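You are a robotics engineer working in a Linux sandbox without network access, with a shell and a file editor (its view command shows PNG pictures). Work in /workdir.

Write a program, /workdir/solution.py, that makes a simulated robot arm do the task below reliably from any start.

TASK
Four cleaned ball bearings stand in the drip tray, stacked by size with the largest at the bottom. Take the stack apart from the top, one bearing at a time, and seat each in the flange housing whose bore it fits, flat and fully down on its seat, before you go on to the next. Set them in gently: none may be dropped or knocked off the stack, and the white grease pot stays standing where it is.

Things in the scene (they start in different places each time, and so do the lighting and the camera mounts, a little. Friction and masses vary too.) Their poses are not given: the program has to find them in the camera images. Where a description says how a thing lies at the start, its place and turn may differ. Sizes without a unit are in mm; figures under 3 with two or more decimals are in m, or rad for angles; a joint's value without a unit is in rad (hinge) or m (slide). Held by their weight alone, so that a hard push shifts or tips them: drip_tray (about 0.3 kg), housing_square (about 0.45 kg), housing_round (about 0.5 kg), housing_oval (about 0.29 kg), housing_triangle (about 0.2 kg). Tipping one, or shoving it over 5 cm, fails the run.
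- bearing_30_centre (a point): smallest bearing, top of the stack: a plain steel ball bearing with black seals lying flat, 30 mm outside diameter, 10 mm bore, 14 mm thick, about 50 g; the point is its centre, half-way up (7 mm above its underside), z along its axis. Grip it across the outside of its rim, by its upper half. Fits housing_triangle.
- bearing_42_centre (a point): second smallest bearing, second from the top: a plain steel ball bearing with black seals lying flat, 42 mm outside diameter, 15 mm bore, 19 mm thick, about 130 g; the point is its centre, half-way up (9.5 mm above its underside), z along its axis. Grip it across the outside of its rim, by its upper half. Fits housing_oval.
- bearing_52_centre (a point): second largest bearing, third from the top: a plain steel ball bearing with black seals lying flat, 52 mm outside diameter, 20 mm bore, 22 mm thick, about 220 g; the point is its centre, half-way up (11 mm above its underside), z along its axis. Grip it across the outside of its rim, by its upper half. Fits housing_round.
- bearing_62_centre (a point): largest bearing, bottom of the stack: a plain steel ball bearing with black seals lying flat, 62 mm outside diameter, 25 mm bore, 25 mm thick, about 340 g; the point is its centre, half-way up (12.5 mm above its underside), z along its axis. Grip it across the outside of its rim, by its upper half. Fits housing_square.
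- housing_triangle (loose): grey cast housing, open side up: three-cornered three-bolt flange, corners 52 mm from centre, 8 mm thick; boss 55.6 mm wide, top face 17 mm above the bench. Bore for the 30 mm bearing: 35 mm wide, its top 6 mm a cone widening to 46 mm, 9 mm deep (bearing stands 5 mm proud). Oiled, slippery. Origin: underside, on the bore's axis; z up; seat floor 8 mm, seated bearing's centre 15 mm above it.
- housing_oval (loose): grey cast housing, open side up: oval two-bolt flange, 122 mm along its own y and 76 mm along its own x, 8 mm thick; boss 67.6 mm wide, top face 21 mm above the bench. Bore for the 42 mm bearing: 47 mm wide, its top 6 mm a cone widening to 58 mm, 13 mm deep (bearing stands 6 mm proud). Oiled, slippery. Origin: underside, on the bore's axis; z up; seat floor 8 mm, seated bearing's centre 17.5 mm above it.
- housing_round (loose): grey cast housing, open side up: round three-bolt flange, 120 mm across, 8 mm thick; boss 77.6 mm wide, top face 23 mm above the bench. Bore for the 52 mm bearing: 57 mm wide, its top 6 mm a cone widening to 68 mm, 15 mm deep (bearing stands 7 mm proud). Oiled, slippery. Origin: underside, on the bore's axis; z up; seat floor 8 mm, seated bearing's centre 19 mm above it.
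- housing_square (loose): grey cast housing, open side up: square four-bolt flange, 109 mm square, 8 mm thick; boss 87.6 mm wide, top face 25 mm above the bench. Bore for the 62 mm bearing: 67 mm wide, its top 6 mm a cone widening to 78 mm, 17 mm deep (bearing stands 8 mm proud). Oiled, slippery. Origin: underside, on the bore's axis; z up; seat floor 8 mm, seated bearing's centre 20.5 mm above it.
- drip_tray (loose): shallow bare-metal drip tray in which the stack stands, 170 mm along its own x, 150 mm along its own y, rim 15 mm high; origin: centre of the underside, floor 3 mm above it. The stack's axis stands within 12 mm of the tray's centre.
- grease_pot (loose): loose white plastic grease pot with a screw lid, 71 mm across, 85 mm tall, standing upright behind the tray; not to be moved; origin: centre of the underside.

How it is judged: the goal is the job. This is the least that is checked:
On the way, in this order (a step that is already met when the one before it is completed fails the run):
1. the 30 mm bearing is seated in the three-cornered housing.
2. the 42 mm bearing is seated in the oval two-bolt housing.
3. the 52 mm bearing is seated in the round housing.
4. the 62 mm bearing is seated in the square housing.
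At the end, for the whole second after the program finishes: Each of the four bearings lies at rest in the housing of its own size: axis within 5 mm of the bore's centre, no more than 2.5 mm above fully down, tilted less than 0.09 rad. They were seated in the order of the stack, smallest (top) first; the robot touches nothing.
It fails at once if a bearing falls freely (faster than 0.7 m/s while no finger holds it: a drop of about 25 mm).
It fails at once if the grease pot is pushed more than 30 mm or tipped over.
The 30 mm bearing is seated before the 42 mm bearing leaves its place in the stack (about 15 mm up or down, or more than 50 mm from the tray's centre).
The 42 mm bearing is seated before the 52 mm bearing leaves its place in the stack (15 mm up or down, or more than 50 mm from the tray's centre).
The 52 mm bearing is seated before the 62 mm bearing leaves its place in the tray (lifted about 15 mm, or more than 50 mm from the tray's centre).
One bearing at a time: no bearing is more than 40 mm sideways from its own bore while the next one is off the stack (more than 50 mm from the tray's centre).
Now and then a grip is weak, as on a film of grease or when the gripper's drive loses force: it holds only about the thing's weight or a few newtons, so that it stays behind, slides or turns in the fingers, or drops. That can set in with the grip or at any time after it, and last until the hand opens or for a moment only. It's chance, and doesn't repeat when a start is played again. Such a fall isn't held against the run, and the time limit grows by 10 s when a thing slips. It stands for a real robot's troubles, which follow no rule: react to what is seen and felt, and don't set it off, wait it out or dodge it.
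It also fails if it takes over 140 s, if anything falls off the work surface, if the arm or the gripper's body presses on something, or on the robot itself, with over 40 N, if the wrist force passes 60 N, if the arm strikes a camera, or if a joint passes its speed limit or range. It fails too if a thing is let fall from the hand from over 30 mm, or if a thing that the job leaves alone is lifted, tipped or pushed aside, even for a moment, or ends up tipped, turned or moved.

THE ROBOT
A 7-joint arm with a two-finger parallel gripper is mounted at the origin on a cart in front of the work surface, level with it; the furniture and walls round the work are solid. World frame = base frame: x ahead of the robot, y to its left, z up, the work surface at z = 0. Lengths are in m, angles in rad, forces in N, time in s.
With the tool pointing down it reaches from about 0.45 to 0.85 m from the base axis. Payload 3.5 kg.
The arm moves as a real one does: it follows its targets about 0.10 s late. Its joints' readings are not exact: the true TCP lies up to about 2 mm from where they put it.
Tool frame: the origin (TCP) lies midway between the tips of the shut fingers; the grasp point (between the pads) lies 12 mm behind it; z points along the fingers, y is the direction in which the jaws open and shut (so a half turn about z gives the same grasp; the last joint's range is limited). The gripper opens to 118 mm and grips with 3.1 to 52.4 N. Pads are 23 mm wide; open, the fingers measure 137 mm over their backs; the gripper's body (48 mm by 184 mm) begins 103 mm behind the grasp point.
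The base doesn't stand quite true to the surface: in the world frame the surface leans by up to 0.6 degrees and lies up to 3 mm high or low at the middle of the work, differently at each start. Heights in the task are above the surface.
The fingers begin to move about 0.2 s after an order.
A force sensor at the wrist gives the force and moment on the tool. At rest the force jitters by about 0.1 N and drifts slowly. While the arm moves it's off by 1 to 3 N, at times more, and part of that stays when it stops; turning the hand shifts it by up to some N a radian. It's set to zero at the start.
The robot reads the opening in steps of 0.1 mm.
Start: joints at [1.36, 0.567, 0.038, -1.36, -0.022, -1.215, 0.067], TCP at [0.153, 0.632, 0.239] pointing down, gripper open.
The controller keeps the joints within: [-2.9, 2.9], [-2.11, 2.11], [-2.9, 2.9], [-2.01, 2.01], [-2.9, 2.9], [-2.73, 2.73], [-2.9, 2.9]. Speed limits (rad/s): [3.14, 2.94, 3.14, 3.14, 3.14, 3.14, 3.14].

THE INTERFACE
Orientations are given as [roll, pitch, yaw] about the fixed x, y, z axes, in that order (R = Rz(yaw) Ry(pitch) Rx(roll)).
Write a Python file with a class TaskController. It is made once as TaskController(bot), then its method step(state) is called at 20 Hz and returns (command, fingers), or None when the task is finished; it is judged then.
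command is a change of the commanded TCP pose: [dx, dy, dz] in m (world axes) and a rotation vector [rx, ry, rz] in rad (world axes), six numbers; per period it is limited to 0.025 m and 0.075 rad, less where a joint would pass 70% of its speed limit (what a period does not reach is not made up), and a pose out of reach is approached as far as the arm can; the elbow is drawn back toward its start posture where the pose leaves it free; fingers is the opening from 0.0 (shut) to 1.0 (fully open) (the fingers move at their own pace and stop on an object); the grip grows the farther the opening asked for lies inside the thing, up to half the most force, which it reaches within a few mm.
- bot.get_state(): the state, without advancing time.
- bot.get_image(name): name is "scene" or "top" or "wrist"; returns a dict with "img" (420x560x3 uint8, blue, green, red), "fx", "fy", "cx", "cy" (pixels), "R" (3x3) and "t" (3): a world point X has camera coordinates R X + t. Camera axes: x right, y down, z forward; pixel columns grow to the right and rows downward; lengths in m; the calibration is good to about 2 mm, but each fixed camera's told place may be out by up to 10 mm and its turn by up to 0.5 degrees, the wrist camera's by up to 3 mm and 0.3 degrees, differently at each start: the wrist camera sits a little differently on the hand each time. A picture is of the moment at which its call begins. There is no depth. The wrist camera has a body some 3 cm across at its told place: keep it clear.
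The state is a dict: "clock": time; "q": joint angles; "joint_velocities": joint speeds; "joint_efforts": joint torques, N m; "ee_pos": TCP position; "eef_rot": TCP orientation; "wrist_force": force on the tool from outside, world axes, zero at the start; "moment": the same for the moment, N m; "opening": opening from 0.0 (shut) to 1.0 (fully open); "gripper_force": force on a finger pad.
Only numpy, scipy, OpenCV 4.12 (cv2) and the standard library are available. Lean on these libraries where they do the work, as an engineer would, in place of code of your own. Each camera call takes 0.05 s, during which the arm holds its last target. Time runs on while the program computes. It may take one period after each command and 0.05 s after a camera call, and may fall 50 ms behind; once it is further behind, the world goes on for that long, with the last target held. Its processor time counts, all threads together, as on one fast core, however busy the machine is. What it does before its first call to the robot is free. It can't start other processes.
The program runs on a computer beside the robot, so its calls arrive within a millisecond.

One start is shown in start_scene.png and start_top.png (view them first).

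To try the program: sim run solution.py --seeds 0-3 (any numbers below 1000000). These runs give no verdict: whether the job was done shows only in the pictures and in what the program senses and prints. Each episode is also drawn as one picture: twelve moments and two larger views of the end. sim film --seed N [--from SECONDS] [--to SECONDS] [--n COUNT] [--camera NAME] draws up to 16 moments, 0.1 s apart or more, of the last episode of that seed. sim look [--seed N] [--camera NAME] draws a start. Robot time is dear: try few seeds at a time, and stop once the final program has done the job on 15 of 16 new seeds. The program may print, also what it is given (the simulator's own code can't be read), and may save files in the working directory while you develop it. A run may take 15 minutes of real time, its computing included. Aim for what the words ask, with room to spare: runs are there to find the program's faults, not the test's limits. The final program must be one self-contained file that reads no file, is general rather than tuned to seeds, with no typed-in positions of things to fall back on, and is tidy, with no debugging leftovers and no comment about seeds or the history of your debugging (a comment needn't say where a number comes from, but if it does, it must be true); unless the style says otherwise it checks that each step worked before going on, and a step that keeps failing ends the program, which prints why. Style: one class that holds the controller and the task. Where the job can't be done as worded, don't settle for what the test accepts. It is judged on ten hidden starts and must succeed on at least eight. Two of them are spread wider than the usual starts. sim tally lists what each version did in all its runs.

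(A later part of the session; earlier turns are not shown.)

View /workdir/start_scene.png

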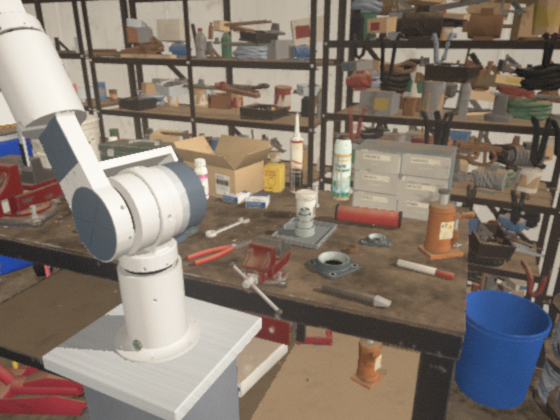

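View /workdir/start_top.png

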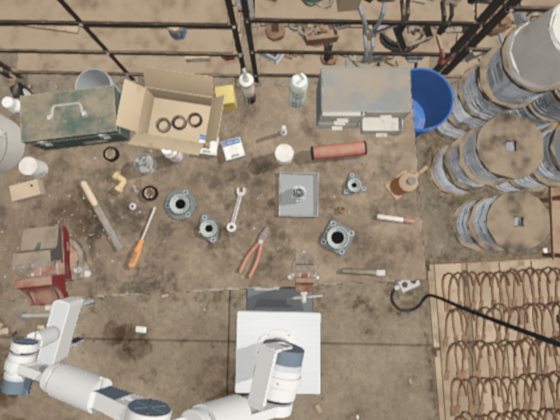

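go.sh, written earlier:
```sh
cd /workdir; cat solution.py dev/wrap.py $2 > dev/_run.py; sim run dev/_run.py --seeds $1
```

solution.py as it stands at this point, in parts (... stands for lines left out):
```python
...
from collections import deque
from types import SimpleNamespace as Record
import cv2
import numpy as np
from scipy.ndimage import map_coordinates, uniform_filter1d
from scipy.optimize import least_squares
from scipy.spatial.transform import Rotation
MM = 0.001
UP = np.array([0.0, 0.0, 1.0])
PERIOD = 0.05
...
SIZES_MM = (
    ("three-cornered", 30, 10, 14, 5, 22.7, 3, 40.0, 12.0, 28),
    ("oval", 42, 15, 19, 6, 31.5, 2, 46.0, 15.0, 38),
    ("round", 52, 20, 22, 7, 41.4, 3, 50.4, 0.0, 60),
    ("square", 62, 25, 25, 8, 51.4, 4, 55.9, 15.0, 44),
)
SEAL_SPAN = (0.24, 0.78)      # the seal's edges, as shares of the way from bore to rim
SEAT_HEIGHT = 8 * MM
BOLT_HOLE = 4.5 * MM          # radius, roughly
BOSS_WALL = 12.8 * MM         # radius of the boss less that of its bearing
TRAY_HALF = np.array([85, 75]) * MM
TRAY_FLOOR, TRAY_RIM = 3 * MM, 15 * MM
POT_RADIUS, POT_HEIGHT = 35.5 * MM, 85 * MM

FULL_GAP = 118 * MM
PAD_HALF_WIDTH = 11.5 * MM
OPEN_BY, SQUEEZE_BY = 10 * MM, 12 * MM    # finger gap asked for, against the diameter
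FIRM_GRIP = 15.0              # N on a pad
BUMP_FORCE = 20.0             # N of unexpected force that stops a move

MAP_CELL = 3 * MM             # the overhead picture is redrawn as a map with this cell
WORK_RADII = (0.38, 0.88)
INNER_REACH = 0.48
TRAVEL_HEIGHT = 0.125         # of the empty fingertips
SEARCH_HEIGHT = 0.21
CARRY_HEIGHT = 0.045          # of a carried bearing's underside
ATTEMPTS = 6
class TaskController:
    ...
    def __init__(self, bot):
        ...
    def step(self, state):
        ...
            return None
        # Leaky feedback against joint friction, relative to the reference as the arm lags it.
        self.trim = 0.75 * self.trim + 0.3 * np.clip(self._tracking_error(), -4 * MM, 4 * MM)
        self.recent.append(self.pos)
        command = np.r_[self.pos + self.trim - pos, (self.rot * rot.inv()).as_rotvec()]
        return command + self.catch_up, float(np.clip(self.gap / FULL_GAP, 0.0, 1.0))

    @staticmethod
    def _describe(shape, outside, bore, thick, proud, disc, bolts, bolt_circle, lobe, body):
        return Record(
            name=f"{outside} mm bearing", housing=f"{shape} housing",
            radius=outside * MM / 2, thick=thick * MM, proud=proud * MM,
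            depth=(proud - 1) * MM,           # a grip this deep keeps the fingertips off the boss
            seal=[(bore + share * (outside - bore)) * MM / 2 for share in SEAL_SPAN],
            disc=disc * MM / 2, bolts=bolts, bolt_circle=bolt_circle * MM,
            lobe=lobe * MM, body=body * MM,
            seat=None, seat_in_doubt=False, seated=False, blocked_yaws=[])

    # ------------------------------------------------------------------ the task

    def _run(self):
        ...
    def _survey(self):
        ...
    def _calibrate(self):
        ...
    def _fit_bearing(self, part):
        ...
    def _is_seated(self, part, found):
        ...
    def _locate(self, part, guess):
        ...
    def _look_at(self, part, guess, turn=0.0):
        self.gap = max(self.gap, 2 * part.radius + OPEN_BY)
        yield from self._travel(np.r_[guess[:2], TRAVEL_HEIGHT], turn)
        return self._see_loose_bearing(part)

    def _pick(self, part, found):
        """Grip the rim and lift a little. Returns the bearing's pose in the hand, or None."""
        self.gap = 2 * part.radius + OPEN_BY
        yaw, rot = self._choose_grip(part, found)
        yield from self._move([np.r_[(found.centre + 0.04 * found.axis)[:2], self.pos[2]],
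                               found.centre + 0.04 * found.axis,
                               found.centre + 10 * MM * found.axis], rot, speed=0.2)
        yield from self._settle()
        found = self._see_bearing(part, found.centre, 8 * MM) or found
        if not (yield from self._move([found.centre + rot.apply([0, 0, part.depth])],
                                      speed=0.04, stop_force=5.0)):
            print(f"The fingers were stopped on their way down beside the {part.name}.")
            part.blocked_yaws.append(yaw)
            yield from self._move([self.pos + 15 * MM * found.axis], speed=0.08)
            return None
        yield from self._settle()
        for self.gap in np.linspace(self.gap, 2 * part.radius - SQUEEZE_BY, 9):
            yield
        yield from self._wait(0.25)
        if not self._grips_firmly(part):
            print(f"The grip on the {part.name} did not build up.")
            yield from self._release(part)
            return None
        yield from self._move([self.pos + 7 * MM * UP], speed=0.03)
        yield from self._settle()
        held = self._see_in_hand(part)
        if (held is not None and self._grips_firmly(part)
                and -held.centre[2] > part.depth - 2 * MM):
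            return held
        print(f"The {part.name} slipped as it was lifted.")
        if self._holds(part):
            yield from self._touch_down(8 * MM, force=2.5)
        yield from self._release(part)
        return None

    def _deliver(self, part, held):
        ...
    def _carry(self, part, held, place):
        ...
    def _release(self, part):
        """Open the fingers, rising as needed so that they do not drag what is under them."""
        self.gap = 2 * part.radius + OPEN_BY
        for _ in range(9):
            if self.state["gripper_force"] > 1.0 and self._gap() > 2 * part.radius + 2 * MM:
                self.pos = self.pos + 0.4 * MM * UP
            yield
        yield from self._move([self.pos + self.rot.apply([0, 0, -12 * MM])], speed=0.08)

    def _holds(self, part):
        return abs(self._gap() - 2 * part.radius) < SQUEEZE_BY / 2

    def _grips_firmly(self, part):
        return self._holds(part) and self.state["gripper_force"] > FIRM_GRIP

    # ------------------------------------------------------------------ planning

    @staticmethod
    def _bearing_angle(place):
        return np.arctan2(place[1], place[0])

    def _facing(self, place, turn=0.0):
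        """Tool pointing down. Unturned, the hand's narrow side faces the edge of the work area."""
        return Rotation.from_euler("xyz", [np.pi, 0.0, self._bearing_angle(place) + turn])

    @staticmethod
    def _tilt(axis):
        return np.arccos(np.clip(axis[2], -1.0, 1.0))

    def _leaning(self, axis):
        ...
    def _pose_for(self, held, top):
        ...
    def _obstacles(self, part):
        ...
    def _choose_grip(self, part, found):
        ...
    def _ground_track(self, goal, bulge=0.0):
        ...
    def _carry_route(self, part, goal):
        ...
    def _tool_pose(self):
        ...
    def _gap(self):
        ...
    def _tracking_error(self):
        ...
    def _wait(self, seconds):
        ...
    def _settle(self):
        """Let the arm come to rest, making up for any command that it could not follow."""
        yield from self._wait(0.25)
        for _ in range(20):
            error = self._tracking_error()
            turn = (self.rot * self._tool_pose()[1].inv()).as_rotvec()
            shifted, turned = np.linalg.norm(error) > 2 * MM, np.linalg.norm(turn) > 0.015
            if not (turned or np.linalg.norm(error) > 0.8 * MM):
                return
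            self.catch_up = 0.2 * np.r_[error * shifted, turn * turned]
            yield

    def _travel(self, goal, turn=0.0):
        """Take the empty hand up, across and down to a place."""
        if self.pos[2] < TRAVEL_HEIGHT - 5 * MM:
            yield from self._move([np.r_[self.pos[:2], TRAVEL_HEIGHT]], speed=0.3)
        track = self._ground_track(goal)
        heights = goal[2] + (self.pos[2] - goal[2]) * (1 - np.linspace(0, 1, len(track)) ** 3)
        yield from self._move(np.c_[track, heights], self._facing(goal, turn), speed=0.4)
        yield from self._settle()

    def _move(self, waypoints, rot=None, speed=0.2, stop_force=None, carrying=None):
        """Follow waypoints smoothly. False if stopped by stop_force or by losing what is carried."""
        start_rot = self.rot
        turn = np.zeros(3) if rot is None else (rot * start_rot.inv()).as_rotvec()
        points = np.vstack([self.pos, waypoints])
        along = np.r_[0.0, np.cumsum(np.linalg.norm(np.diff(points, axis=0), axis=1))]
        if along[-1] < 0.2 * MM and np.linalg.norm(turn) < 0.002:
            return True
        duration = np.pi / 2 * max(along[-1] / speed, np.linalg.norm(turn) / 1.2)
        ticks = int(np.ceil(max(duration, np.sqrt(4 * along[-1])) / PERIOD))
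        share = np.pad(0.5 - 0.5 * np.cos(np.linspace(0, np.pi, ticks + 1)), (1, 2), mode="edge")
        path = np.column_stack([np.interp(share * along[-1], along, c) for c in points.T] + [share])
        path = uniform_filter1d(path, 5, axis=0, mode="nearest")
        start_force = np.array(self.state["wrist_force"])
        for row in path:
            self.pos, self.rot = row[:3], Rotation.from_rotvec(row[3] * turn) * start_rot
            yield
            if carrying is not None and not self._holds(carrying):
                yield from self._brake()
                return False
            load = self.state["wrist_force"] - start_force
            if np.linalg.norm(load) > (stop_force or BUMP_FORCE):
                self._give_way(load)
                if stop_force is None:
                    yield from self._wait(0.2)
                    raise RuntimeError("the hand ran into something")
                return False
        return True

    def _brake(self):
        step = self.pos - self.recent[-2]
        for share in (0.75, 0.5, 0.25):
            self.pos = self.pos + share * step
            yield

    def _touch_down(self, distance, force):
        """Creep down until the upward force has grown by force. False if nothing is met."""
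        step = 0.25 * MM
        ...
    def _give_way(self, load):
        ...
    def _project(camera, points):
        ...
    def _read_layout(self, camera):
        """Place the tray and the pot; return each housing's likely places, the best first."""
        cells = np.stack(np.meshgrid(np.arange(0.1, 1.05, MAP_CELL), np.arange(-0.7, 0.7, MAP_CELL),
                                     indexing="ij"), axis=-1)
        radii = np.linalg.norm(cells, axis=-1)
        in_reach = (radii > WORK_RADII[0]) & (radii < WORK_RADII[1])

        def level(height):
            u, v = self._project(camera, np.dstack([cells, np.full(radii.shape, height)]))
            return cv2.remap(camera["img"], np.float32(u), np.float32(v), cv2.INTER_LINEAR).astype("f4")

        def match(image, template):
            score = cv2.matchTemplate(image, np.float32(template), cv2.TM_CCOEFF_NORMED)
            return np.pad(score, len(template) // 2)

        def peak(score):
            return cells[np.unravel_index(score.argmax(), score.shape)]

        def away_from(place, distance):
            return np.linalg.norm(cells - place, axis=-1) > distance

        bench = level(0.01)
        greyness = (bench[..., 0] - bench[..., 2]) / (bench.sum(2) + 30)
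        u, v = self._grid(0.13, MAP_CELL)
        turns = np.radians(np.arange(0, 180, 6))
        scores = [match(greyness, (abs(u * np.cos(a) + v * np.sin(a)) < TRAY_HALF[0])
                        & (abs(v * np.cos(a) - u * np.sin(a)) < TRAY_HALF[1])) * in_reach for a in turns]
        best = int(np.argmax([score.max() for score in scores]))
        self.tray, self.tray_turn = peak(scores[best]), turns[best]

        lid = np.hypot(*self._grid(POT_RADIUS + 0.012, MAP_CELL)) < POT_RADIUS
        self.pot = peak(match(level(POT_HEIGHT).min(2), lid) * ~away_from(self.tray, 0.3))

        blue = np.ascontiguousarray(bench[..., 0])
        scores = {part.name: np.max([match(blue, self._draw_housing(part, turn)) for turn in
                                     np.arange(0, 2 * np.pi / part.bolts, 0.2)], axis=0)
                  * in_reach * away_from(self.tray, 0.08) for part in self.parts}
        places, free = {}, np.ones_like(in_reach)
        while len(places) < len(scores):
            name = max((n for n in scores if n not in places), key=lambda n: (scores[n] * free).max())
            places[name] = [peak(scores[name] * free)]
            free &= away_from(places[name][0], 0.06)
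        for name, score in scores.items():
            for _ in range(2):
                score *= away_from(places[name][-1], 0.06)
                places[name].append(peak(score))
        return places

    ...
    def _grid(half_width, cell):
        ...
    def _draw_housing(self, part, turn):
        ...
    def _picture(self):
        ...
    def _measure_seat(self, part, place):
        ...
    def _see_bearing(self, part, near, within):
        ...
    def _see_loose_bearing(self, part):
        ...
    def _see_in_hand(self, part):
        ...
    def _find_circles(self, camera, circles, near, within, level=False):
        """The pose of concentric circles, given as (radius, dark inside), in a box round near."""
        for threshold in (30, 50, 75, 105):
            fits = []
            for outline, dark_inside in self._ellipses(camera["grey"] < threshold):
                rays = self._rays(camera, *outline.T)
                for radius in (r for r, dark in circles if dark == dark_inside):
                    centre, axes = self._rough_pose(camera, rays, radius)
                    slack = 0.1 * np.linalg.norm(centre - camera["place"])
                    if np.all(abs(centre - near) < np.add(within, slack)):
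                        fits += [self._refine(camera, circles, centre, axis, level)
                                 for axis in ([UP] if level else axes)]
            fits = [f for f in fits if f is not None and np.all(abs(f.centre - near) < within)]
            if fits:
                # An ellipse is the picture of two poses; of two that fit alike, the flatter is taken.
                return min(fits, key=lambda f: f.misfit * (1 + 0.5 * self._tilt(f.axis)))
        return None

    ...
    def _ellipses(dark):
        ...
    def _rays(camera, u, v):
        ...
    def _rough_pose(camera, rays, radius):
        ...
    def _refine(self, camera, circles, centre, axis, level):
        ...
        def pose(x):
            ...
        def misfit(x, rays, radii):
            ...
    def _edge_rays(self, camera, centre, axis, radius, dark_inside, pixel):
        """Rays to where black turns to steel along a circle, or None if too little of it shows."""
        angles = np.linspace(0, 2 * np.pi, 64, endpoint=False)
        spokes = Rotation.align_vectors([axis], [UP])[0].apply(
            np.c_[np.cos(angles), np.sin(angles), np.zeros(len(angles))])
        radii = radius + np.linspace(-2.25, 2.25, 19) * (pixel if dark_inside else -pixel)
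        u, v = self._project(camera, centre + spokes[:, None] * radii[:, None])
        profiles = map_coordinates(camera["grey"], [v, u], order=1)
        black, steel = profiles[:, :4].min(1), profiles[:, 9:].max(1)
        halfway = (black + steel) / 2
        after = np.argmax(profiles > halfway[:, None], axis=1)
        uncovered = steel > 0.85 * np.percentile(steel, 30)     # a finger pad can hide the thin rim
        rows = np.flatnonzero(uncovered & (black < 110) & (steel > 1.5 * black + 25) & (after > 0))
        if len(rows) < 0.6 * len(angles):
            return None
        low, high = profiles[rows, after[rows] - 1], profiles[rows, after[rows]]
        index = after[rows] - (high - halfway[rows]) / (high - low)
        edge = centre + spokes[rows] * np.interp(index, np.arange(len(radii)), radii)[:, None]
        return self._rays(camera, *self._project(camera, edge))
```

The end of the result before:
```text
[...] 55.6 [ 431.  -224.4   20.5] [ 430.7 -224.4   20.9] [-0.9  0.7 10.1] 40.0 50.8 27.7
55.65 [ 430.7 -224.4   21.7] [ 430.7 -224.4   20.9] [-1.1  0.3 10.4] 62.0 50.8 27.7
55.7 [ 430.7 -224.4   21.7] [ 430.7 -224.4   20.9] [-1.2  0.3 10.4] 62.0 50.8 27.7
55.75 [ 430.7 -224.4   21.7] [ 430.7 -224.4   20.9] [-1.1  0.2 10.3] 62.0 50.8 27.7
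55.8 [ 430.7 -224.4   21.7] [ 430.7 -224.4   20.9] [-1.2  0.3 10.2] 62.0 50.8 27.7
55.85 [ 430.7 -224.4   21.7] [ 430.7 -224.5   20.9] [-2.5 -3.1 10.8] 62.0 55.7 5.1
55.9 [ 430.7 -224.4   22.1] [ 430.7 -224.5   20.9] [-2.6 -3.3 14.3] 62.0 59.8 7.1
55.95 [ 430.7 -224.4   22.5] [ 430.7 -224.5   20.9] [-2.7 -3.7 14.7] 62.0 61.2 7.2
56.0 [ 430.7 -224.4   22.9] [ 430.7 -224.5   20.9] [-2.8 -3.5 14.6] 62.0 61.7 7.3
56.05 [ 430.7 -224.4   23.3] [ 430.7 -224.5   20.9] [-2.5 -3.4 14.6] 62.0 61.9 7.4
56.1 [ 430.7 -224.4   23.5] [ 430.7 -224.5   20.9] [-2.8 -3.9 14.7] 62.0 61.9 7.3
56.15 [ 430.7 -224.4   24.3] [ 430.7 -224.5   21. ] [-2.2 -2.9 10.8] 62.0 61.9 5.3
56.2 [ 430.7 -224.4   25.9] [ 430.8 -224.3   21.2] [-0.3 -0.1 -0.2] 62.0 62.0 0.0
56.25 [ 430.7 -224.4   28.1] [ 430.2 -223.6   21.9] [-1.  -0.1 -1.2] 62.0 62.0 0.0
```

```bash
cd /workdir; python3 - <<'E'
s=open('solution.py').read()
def rep(a,b,n=1):
    global s
    assert s.count(a)>=1,a
    s=s.replace(a,b)
def between(a,b,new):
    global s
    i=s.index(a); j=s.index(b,i); s=s[:i]+new+s[j:]
rep("depth=(proud - 1) * MM,           #","depth=0.75 * proud * MM,          #")
rep("OPEN_BY, SQUEEZE_BY = 10 * MM, 12 * MM ","OPEN_BY, SQUEEZE_BY = 10 * MM, 9 * MM  ")
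rep("< SQUEEZE_BY / 2","< 0.6 * SQUEEZE_BY")
rep('''        yield from self._move([self.pos + 7 * MM * UP], speed=0.03)
        yield from self._settle()
        held = self._see_in_hand(part)
''','''        # Fingers that slide off a bearing jolt as they pass its edge, hence the high force limit.
        lift = part.depth + 4 * MM
        yield from self._move([self.pos + lift * UP], speed=0.03, stop_force=40.0)
        yield from self._settle()
        held = self._see_in_hand(part)
''')
rep("yield from self._touch_down(8 * MM, force=2.5)","yield from self._touch_down(lift, force=2.5)")
rep("self.pos = self.pos + 0.4 * MM * UP","self.pos = self.pos + 0.7 * MM * UP")
rep("self._gap() > 2 * part.radius + 2 * MM:","self._gap() > 2 * part.radius:")
between("        yield from self._wait(0.25)\n        for _ in range(20):","    def _travel",'''        yield from self._wait(0.2)
        steady = 0
        for tick in range(30):
            error = self._tracking_error()
            turn = (self.rot * self._tool_pose()[1].inv()).as_rotvec()
            shifted, turned = np.linalg.norm(error) > 2 * MM, np.linalg.norm(turn) > 0.015
            steady = 0 if turned or np.linalg.norm(error) > 0.9 * MM else steady + 1
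            if steady == 2 or (tick > 12 and not (shifted or turned)):
                return
            if tick > 8:
                self.catch_up = 0.15 * np.r_[error * shifted, turn * turned]
            yield

''')
rep('''        yield from self._travel(np.r_[guess[:2], TRAVEL_HEIGHT], turn)
        return self._see_loose_bearing(part)
''','''        yield from self._travel(np.r_[guess[:2], TRAVEL_HEIGHT], turn)
        return self._see_bearing(part, guess, [0.04, 0.04, 0.012]) or self._see_loose_bearing(part)
''')
between("        for threshold in (30, 50, 75, 105):","    @staticmethod\n    def _ellipses",'''        within = np.broadcast_to(within, 3)
        for seeds in self._seeds(camera, circles, near, within):
            fits = []
            for centre, axes in seeds:
                if np.all(abs(centre - near) < within + 0.1 * np.linalg.norm(centre - camera["place"])):
                    fits += [self._refine(camera, circles, centre, axis, level)
                             for axis in ([UP] if level else axes)]
            fits = [f for f in fits if f is not None and np.all(abs(f.centre - near) < within)]
            if fits:
                # An ellipse is the picture of two poses; of two that fit alike, the flatter is taken.
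                return min(fits, key=lambda f: f.misfit * (1 + 0.5 * self._tilt(f.axis)))
        return None

    def _seeds(self, camera, circles, near, within):
        """Batches of rough poses: from the outlines of black regions, then from a template."""
        for threshold in (30, 50, 75, 105):
            yield [self._rough_pose(camera, self._rays(camera, *outline.T), radius)
                   for outline, dark_inside in self._ellipses(camera["grey"] < threshold)
                   for radius, dark in circles if dark == dark_inside]
        # Where glare meets shadow no threshold works, but the contrast across the edges remains.
        cell, outermost = 0.7 * MM, circles[-1][0] + 3 * MM
        x, y = self._grid(outermost + min(within[0], 0.06), cell)
        points = near + np.dstack([x, y, np.zeros_like(x)])
        plan = map_coordinates(camera["grey"], self._project(camera, points)[::-1], order=1, mode="nearest")
        distance = np.hypot(*self._grid(outermost, cell)) / MM
        template = sum((1 if dark else -1) * (distance - r / MM) * np.exp(-(distance - r / MM) ** 2 / 2)
                       for r, dark in circles)
        score = self._match(np.log(plan + 20), template)
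        yield [(points[np.unravel_index(score.argmax(), score.shape)], [UP])]

''')
rep('''        def match(image, template):
            score = cv2.matchTemplate(image, np.float32(template), cv2.TM_CCOEFF_NORMED)
            return np.pad(score, len(template) // 2)

''','')
rep('''    @staticmethod
    def _grid(''','''    @staticmethod
    def _match(image, template):
        score = cv2.matchTemplate(np.float32(image), np.float32(template), cv2.TM_CCOEFF_NORMED)
        return np.pad(score, len(template) // 2)

    @staticmethod
    def _grid(''')
rep('''        scores = [match(greyness, (abs(u * np.cos(a) + v * np.sin(a)) < TRAY_HALF[0])
                        & (abs(v * np.cos(a) - u * np.sin(a)) < TRAY_HALF[1])) * in_reach for a in turns]
''','''        shapes = [(abs(u * np.cos(a) + v * np.sin(a)) < TRAY_HALF[0])
                  & (abs(v * np.cos(a) - u * np.sin(a)) < TRAY_HALF[1]) for a in turns]
        scores = [self._match(greyness, shape) * in_reach for shape in shapes]
''')
rep("peak(match(level(","peak(self._match(level(")
rep('''np.max([match(blue, self._draw_housing(part, turn)) for turn in
''','''np.max([self._match(blue, self._draw_housing(part, turn)) for turn in
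''')
rep('''        rows = np.flatnonzero(uncovered & (black < 110) & (steel > 1.5 * black + 25) & (after > 0))
''','''        blue, red = (map_coordinates(camera["img"][..., c], [v[:, 14], u[:, 14]], output="f4", order=1)
                     for c in (0, 2))
        colourless = abs(red - blue) < 0.15 * (red + blue)
        rows = np.flatnonzero(uncovered & colourless & (steel > 1.5 * black + 25) & (after > 0))
''')
open('solution.py','w').write(s)
E
cat > dev/replay2.py <<'E'
import sys,pickle,time,cv2,glob,numpy as np
sys.path.insert(0,'.')
import solution as S
np.set_printoptions(suppress=True,linewidth=200)
class Bot:
    def get_state(s): return s.st
    def get_image(s,n): return s.cam
orig=S.TaskController._seeds
def only_t(self,*a): yield list(orig(self,*a))[-1]
n=0;bad=0;tint=[]
for fn in glob.glob('data/run_*.pkl'):
    log,ims,ev=pickle.load(open(fn,'rb')); b=Bot(); b.st=ims[0][1]; T=S.TaskController(b)
    for k,circles,near,within,level,f,sh in ev:
        _,b.st,b.cam=ims[k]; T.camera_shift=sh; cam=T._picture()
        if f is not None and np.max(within)>.1: near=f['centre']+[.01,-.01,.004]; within=[.04,.04,.012]
        S.TaskController._seeds=orig; g=T._find_circles(cam,circles,near,within,level)
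        S.TaskController._seeds=only_t; h=T._find_circles(cam,circles,near,within,level); n+=1
        if g is None or h is None or f is None or np.linalg.norm(g.centre-h.centre)>.0007 or np.linalg.norm(g.centre-f['centre'])>.001: print(fn,k,round(b.st['clock'],1),round(circles[-1][0]*2e3),[None if a is None else (a*1e3).round(1) for a in (f and f['centre'],g and g.centre,h and h.centre)])
S.TaskController._seeds=orig
log,ims,ev=pickle.load(open('data/run_8ab3.pkl','rb')); _,b.st,b.cam=ims[29]; T.pos=b.st['ee_pos']; print(n,b.st['clock'],T._see_loose_bearing(T.parts[3]))
E
python3 dev/replay2.py
```

```text
data/run_8ab3.pkl 24 64.0 54 [array([552.9, -69.3,  24. ]), array([552.9, -69.3,  24. ]), None]
data/run_8ab3.pkl 29 78.6 54 [array([630.8, 422.3,  48.1]), None, None]
data/run_8ab3.pkl 30 81.0 54 [None, None, None]
data/run_8ab3.pkl 31 85.1 54 [array([631.9, 435.4,  49. ]), None, None]
data/run_8ab3.pkl 32 86.2 54 [None, None, None]
data/run_8ab3.pkl 33 90.1 54 [array([631.6, 436.4,  47.4]), None, None]
data/run_8ab3.pkl 34 91.1 54 [None, None, None]
data/run_8ab3.pkl 35 94.9 54 [array([631.7, 436.7,  47.8]), None, None]
data/run_8ab3.pkl 36 96.8 54 [None, None, None]
data/run_8ab3.pkl 37 100.7 54 [array([631.6, 436.6,  47.4]), None, None]
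data/run_5506.pkl 19 55.4 45 [array([674.9,   6.6,  49. ]), array([674.9,   6.6,  49. ]), None]
254 78.6333 namespace(centre=array([0.60469551, 0.31201719, 0.02696673]), axis=array([0.01391937, 0.00345208, 0.99989716]), misfit=np.float64(0.1141409468965236))
```

```bash
cd /workdir; cat > dev/drop.py <<'E'

_W=TaskController
class TaskController(_W):
    def _carry(s,part,held,place):
        g=super()._carry(part,held,place)
        if part.name in s.done_fake: return (yield from g)
        s.done_fake.add(part.name)
        rng=np.random.default_rng(int(s.stack[0]*1e6)+len(s.done_fake)); share=rng.uniform(0.02,1); p0=s.pos[:2].copy(); d=np.linalg.norm(place[:2]-p0); n=None
        while True:
            try: next(g)
            except StopIteration as e:
                if n is not None and n<6:
                    for _ in range(6-n): yield
                    s.fake=None
                    return s._holds(part)
                s.fake=None; return e.value
            if n is None and np.linalg.norm(s.pos[:2]-p0)>share*d-.03: n=0; print(f"   {s.state['clock']:.1f} FAKE DROP at {share:.2f}",(s.pos*1e3).round())
            if n is not None:
                s.fake=(2*part.radius+.004)/FULL_GAP if n<5 else None; n+=1
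            yield
E
bash dev/go.sh 10-12 dev/drop.py
```

```text
seed 10: ran (114.28 s, 0.28 s of it while the program computed)
  peaks (forces smoothed over 0.04 s; joint_speed as a share of its limit): {'wrist_N': 10.17, 'joint_speed': 0.32}
  printed:
       24.5 held [-0.1  0.5 -2.8] [0.046 0.011] 27.6 26.2
       25.1 FAKE DROP at 0.19 [527.  13.  89.]
    The 30 mm bearing slipped out of the fingers on the way.
       29.1 found [505.2  14.5  19.3] [0.02 0.01 1.  ]
       33.4 held [ 0.3  0.4 -3.3] [0.045 0.019] 27.8 26.2
       36.4 held [ 0.5  0.4 -3.5] [0.021 0.01 ] 27.8 26.2
       38.5 release: underside-seat -0.5
          peakF 8.8
       seen vs seat [ 0.2  0.4 -0.9] 0.02
    41.1 s: the 30 mm bearing is seated in the three-cornered housing.
    The grip on the 42 mm bearing did not build up.
          peakF 0.8
       53.3 held [-0.9  0.4 -4. ] [0.028 0.008] 40.0 26.2
       53.3 FAKE DROP at 0.03 [564.  26.  75.]
    The 42 mm bearing slipped out of the fingers on the way.
       60.9 held [ 0.8  0.4 -4.6] [0.025 0.01 ] 40.3 26.2
       63.1 held [ 0.8  0.4 -4.6] [0.009 0.008] 40.3 26.2
       65.2 release: underside-seat -0.4
          peakF 7.1
       seen vs seat [ 0.6  0.6 -0.5] 0.021
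    67.4 s: the 42 mm bearing is seated in the oval housing.
       73.1 held [-0.8  0.4 -4.7] [0.021 0.012] 50.3 26.2
       74.2 FAKE DROP at 0.55 [586. 182.  62.]
    The 52 mm bearing slipped out of the fingers on the way.
       78.3 found [597.5 227.4  25.3] [ 0.01 -0.    1.  ]
       83.8 held [-0.4  0.4 -4.7] [0.017 0.009] 50.3 26.2
       85.4 held [-0.4  0.4 -4.8] [0.016 0.009] 50.3 26.2
       87.3 release: underside-seat -0.2
          peakF 4.8
       seen vs seat [-0.8  1.5  0.6] 0.019
    90.2 s: the 52 mm bearing is seated in the round housing.
       96.6 held [ 0.3  0.5 -6.1] [0.019 0.008] 60.6 26.2
       98.2 FAKE DROP at 0.84 [432. 208.  64.]
    The 62 mm bearing slipped out of the fingers on the way.
       102.3 found [419.4 167.4  29.1] [ 0.01 -0.01  1.  ]
       106.8 held [-0.1  0.5 -5.8] [0.011 0.01 ] 60.1 26.2
       108.2 held [-0.1  0.5 -5.8] [0.013 0.011] 60.1 26.2
       110.1 release: underside-seat 0.0
          peakF 4.2
       seen vs seat [-1.   0.7  0.5] 0.015
    112.8 s: the 62 mm bearing is seated in the square housing.
    All four bearings are seated.
    id 11bb shift [ 1.4  2.8 -2.5]
    low pad force at [] [] 0
seed 11: ran (78.36 s, 0.36 s of it while the program computed)
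  peaks (forces smoothed over 0.04 s; joint_speed as a share of its limit): {'wrist_N': 9.98, 'joint_speed': 0.34}
  printed:
       23.5 held [-3.2  2.2  4.4] [ 0.01  -0.017] 21.0 0.0
    The 30 mm bearing slipped as it was lifted.
          peakF 3.6
       25.8 found [514.5 -47.7  80. ] [-0.  0.  1.]
       30.6 held [ 0.6  0.3 -3.6] [ 0.009 -0.007] 28.1 26.2
       30.6 FAKE DROP at 0.04 [515. -48.  84.]
    The 30 mm bearing slipped out of the fingers on the way.
       34.5 found [515.  -46.8  80.2] [-0.01  0.01  1.  ]
       38.7 held [-0.3  0.4 -2.8] [ 0.017 -0.001] 27.8 26.2
       41.2 held [ 0.   0.3 -3.6] [-0.004  0.001] 27.8 26.2
       43.5 release: underside-seat 0.5
          peakF 5.6
       seen vs seat [-0.7 -0.3  0.3] 0.011
    45.8 s: the 30 mm bearing is seated in the three-cornered housing.
       51.9 held [ 0.   0.3 -4.1] [ 0.001 -0.001] 40.3 26.2
       52.6 FAKE DROP at 0.29 [ 540. -108.   67.]
    The 42 mm bearing slipped out of the fingers on the way.
       55.2 img 22 nothing seen
       58.0 img 23 nothing seen
       62.5 img 24 nothing seen
       65.7 img 25 nothing seen
       67.5 img 26 nothing seen
       70.2 img 27 nothing seen
       73.7 img 28 nothing seen
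       76.9 img 29 nothing seen
    Stopped: the 42 mm bearing was lost and is not to be seen lying face up.
    id fc8f shift [ 2.4 -0.3 -1.1]
    low pad force at [] [] 0
seed 12: stopped at 66.08 s: the force at the wrist passed 60 N (66.08 s, 0.29 s of it while the program computed)
  peaks (forces smoothed over 0.04 s; joint_speed as a share of its limit): {'wrist_N': 64.68, 'joint_speed': 0.43}
  printed:
       25.8 held [-0.5  0.4 -3.4] [ 0.007 -0.001] 28.0 26.2
       26.3 FAKE DROP at 0.15 [561.  28.  88.]
    The 30 mm bearing slipped out of the fingers on the way.
       28.6 img 10 nothing seen
       31.6 img 11 nothing seen
       36.1 img 12 nothing seen
       38.3 img 13 nothing seen
       42.3 img 15 nothing seen
       42.4 img 16 nothing seen
       42.4 found [527.1  63.5  19.7] [ 0.74 -0.22  0.63]
       45.3 img 17 nothing seen
    The fingers were stopped on their way down beside the 30 mm bearing.
       49.5 img 18 nothing seen
       49.5 img 19 nothing seen
       50.6 img 20 nothing seen
       53.7 img 21 nothing seen
       58.2 img 22 nothing seen
       60.9 img 23 nothing seen
       64.9 img 25 nothing seen
       64.9 img 26 nothing seen
       64.9 found [524.3  64.4  16.7] [ 0.75 -0.23  0.62]
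seed 10 drawn, picture: /workdir/pics/film_17_10.png
seed 11 drawn, picture: /workdir/pics/film_17_11.png
seed 12 drawn, picture: /workdir/pics/film_17_12.png
3 run
```

```bash
cd /workdir; sim film --seed 11 --from 52.4 --to 54.6 --n 12 --camera wrist; sim film --seed 12 --from 26.2 --to 28.4 --n 12 --camera wrist; sim film --seed 12 --from 44 --to 66 --n 16 --camera wrist; python3 -c "
import pickle,numpy as np,cv2
log,ims,ev=pickle.load(open('data/run_fc8f.pkl','rb'))
T=[ims[k][2]['img'] for k in (22,23,24,25,26,30)]
cv2.imwrite('m.png',np.vstack([np.hstack(T[i:i+3]) for i in range(0,6,3)]))"
```

View /workdir/m.png

```text
picture: /workdir/pics/part_0_11.png
picture: /workdir/pics/part_1_12.png
picture: /workdir/pics/part_2_12.png
```

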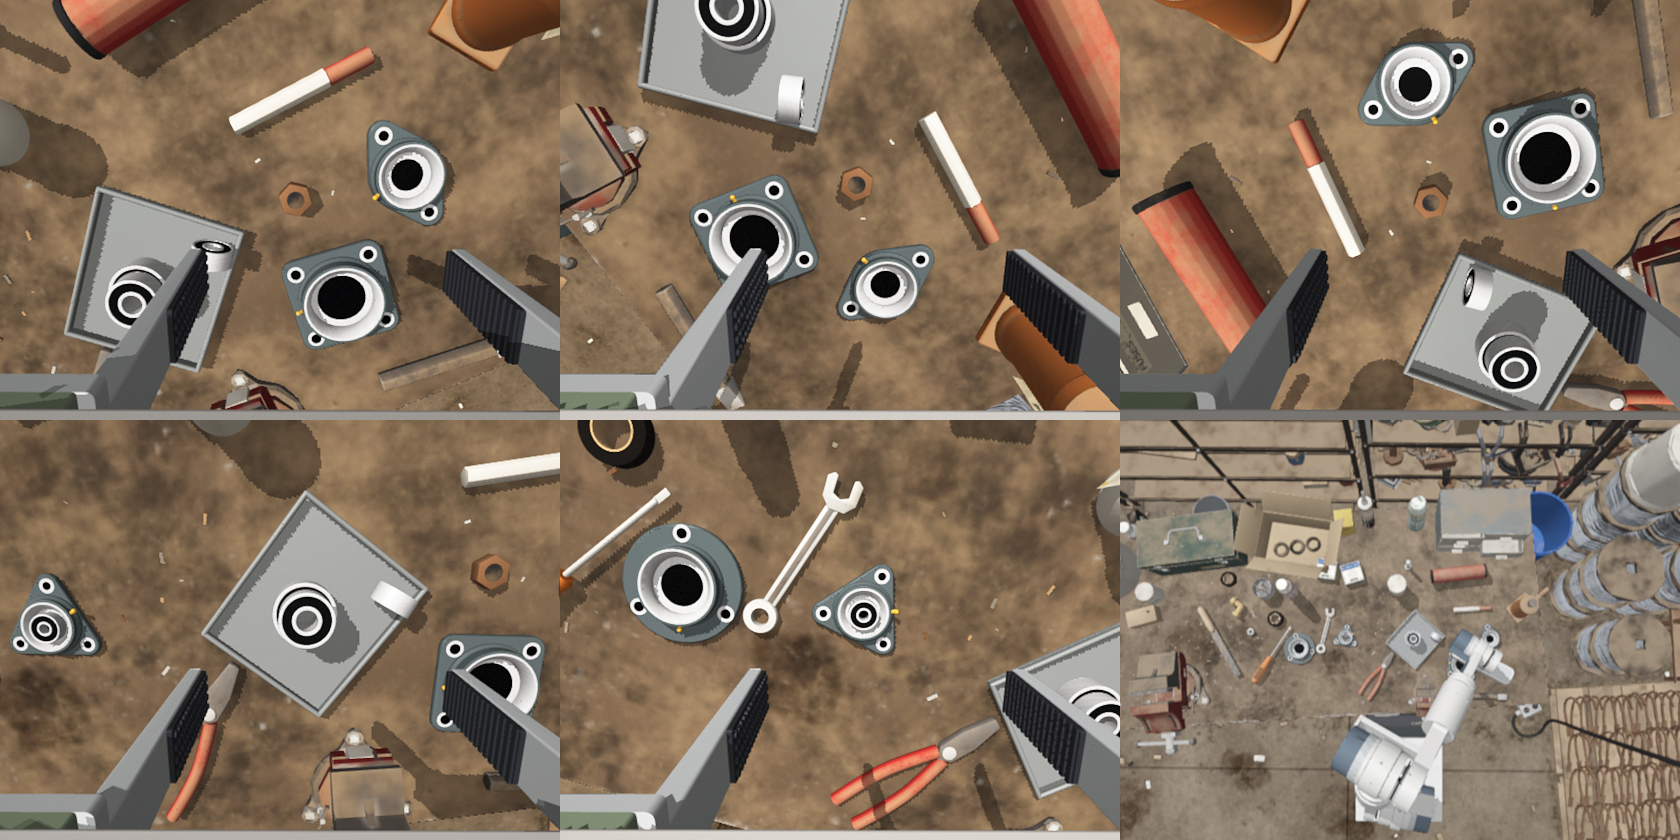

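View /workdir/pics/part_0_11.png

View /workdir/pics/part_1_12.png

View /workdir/pics/part_2_12.png

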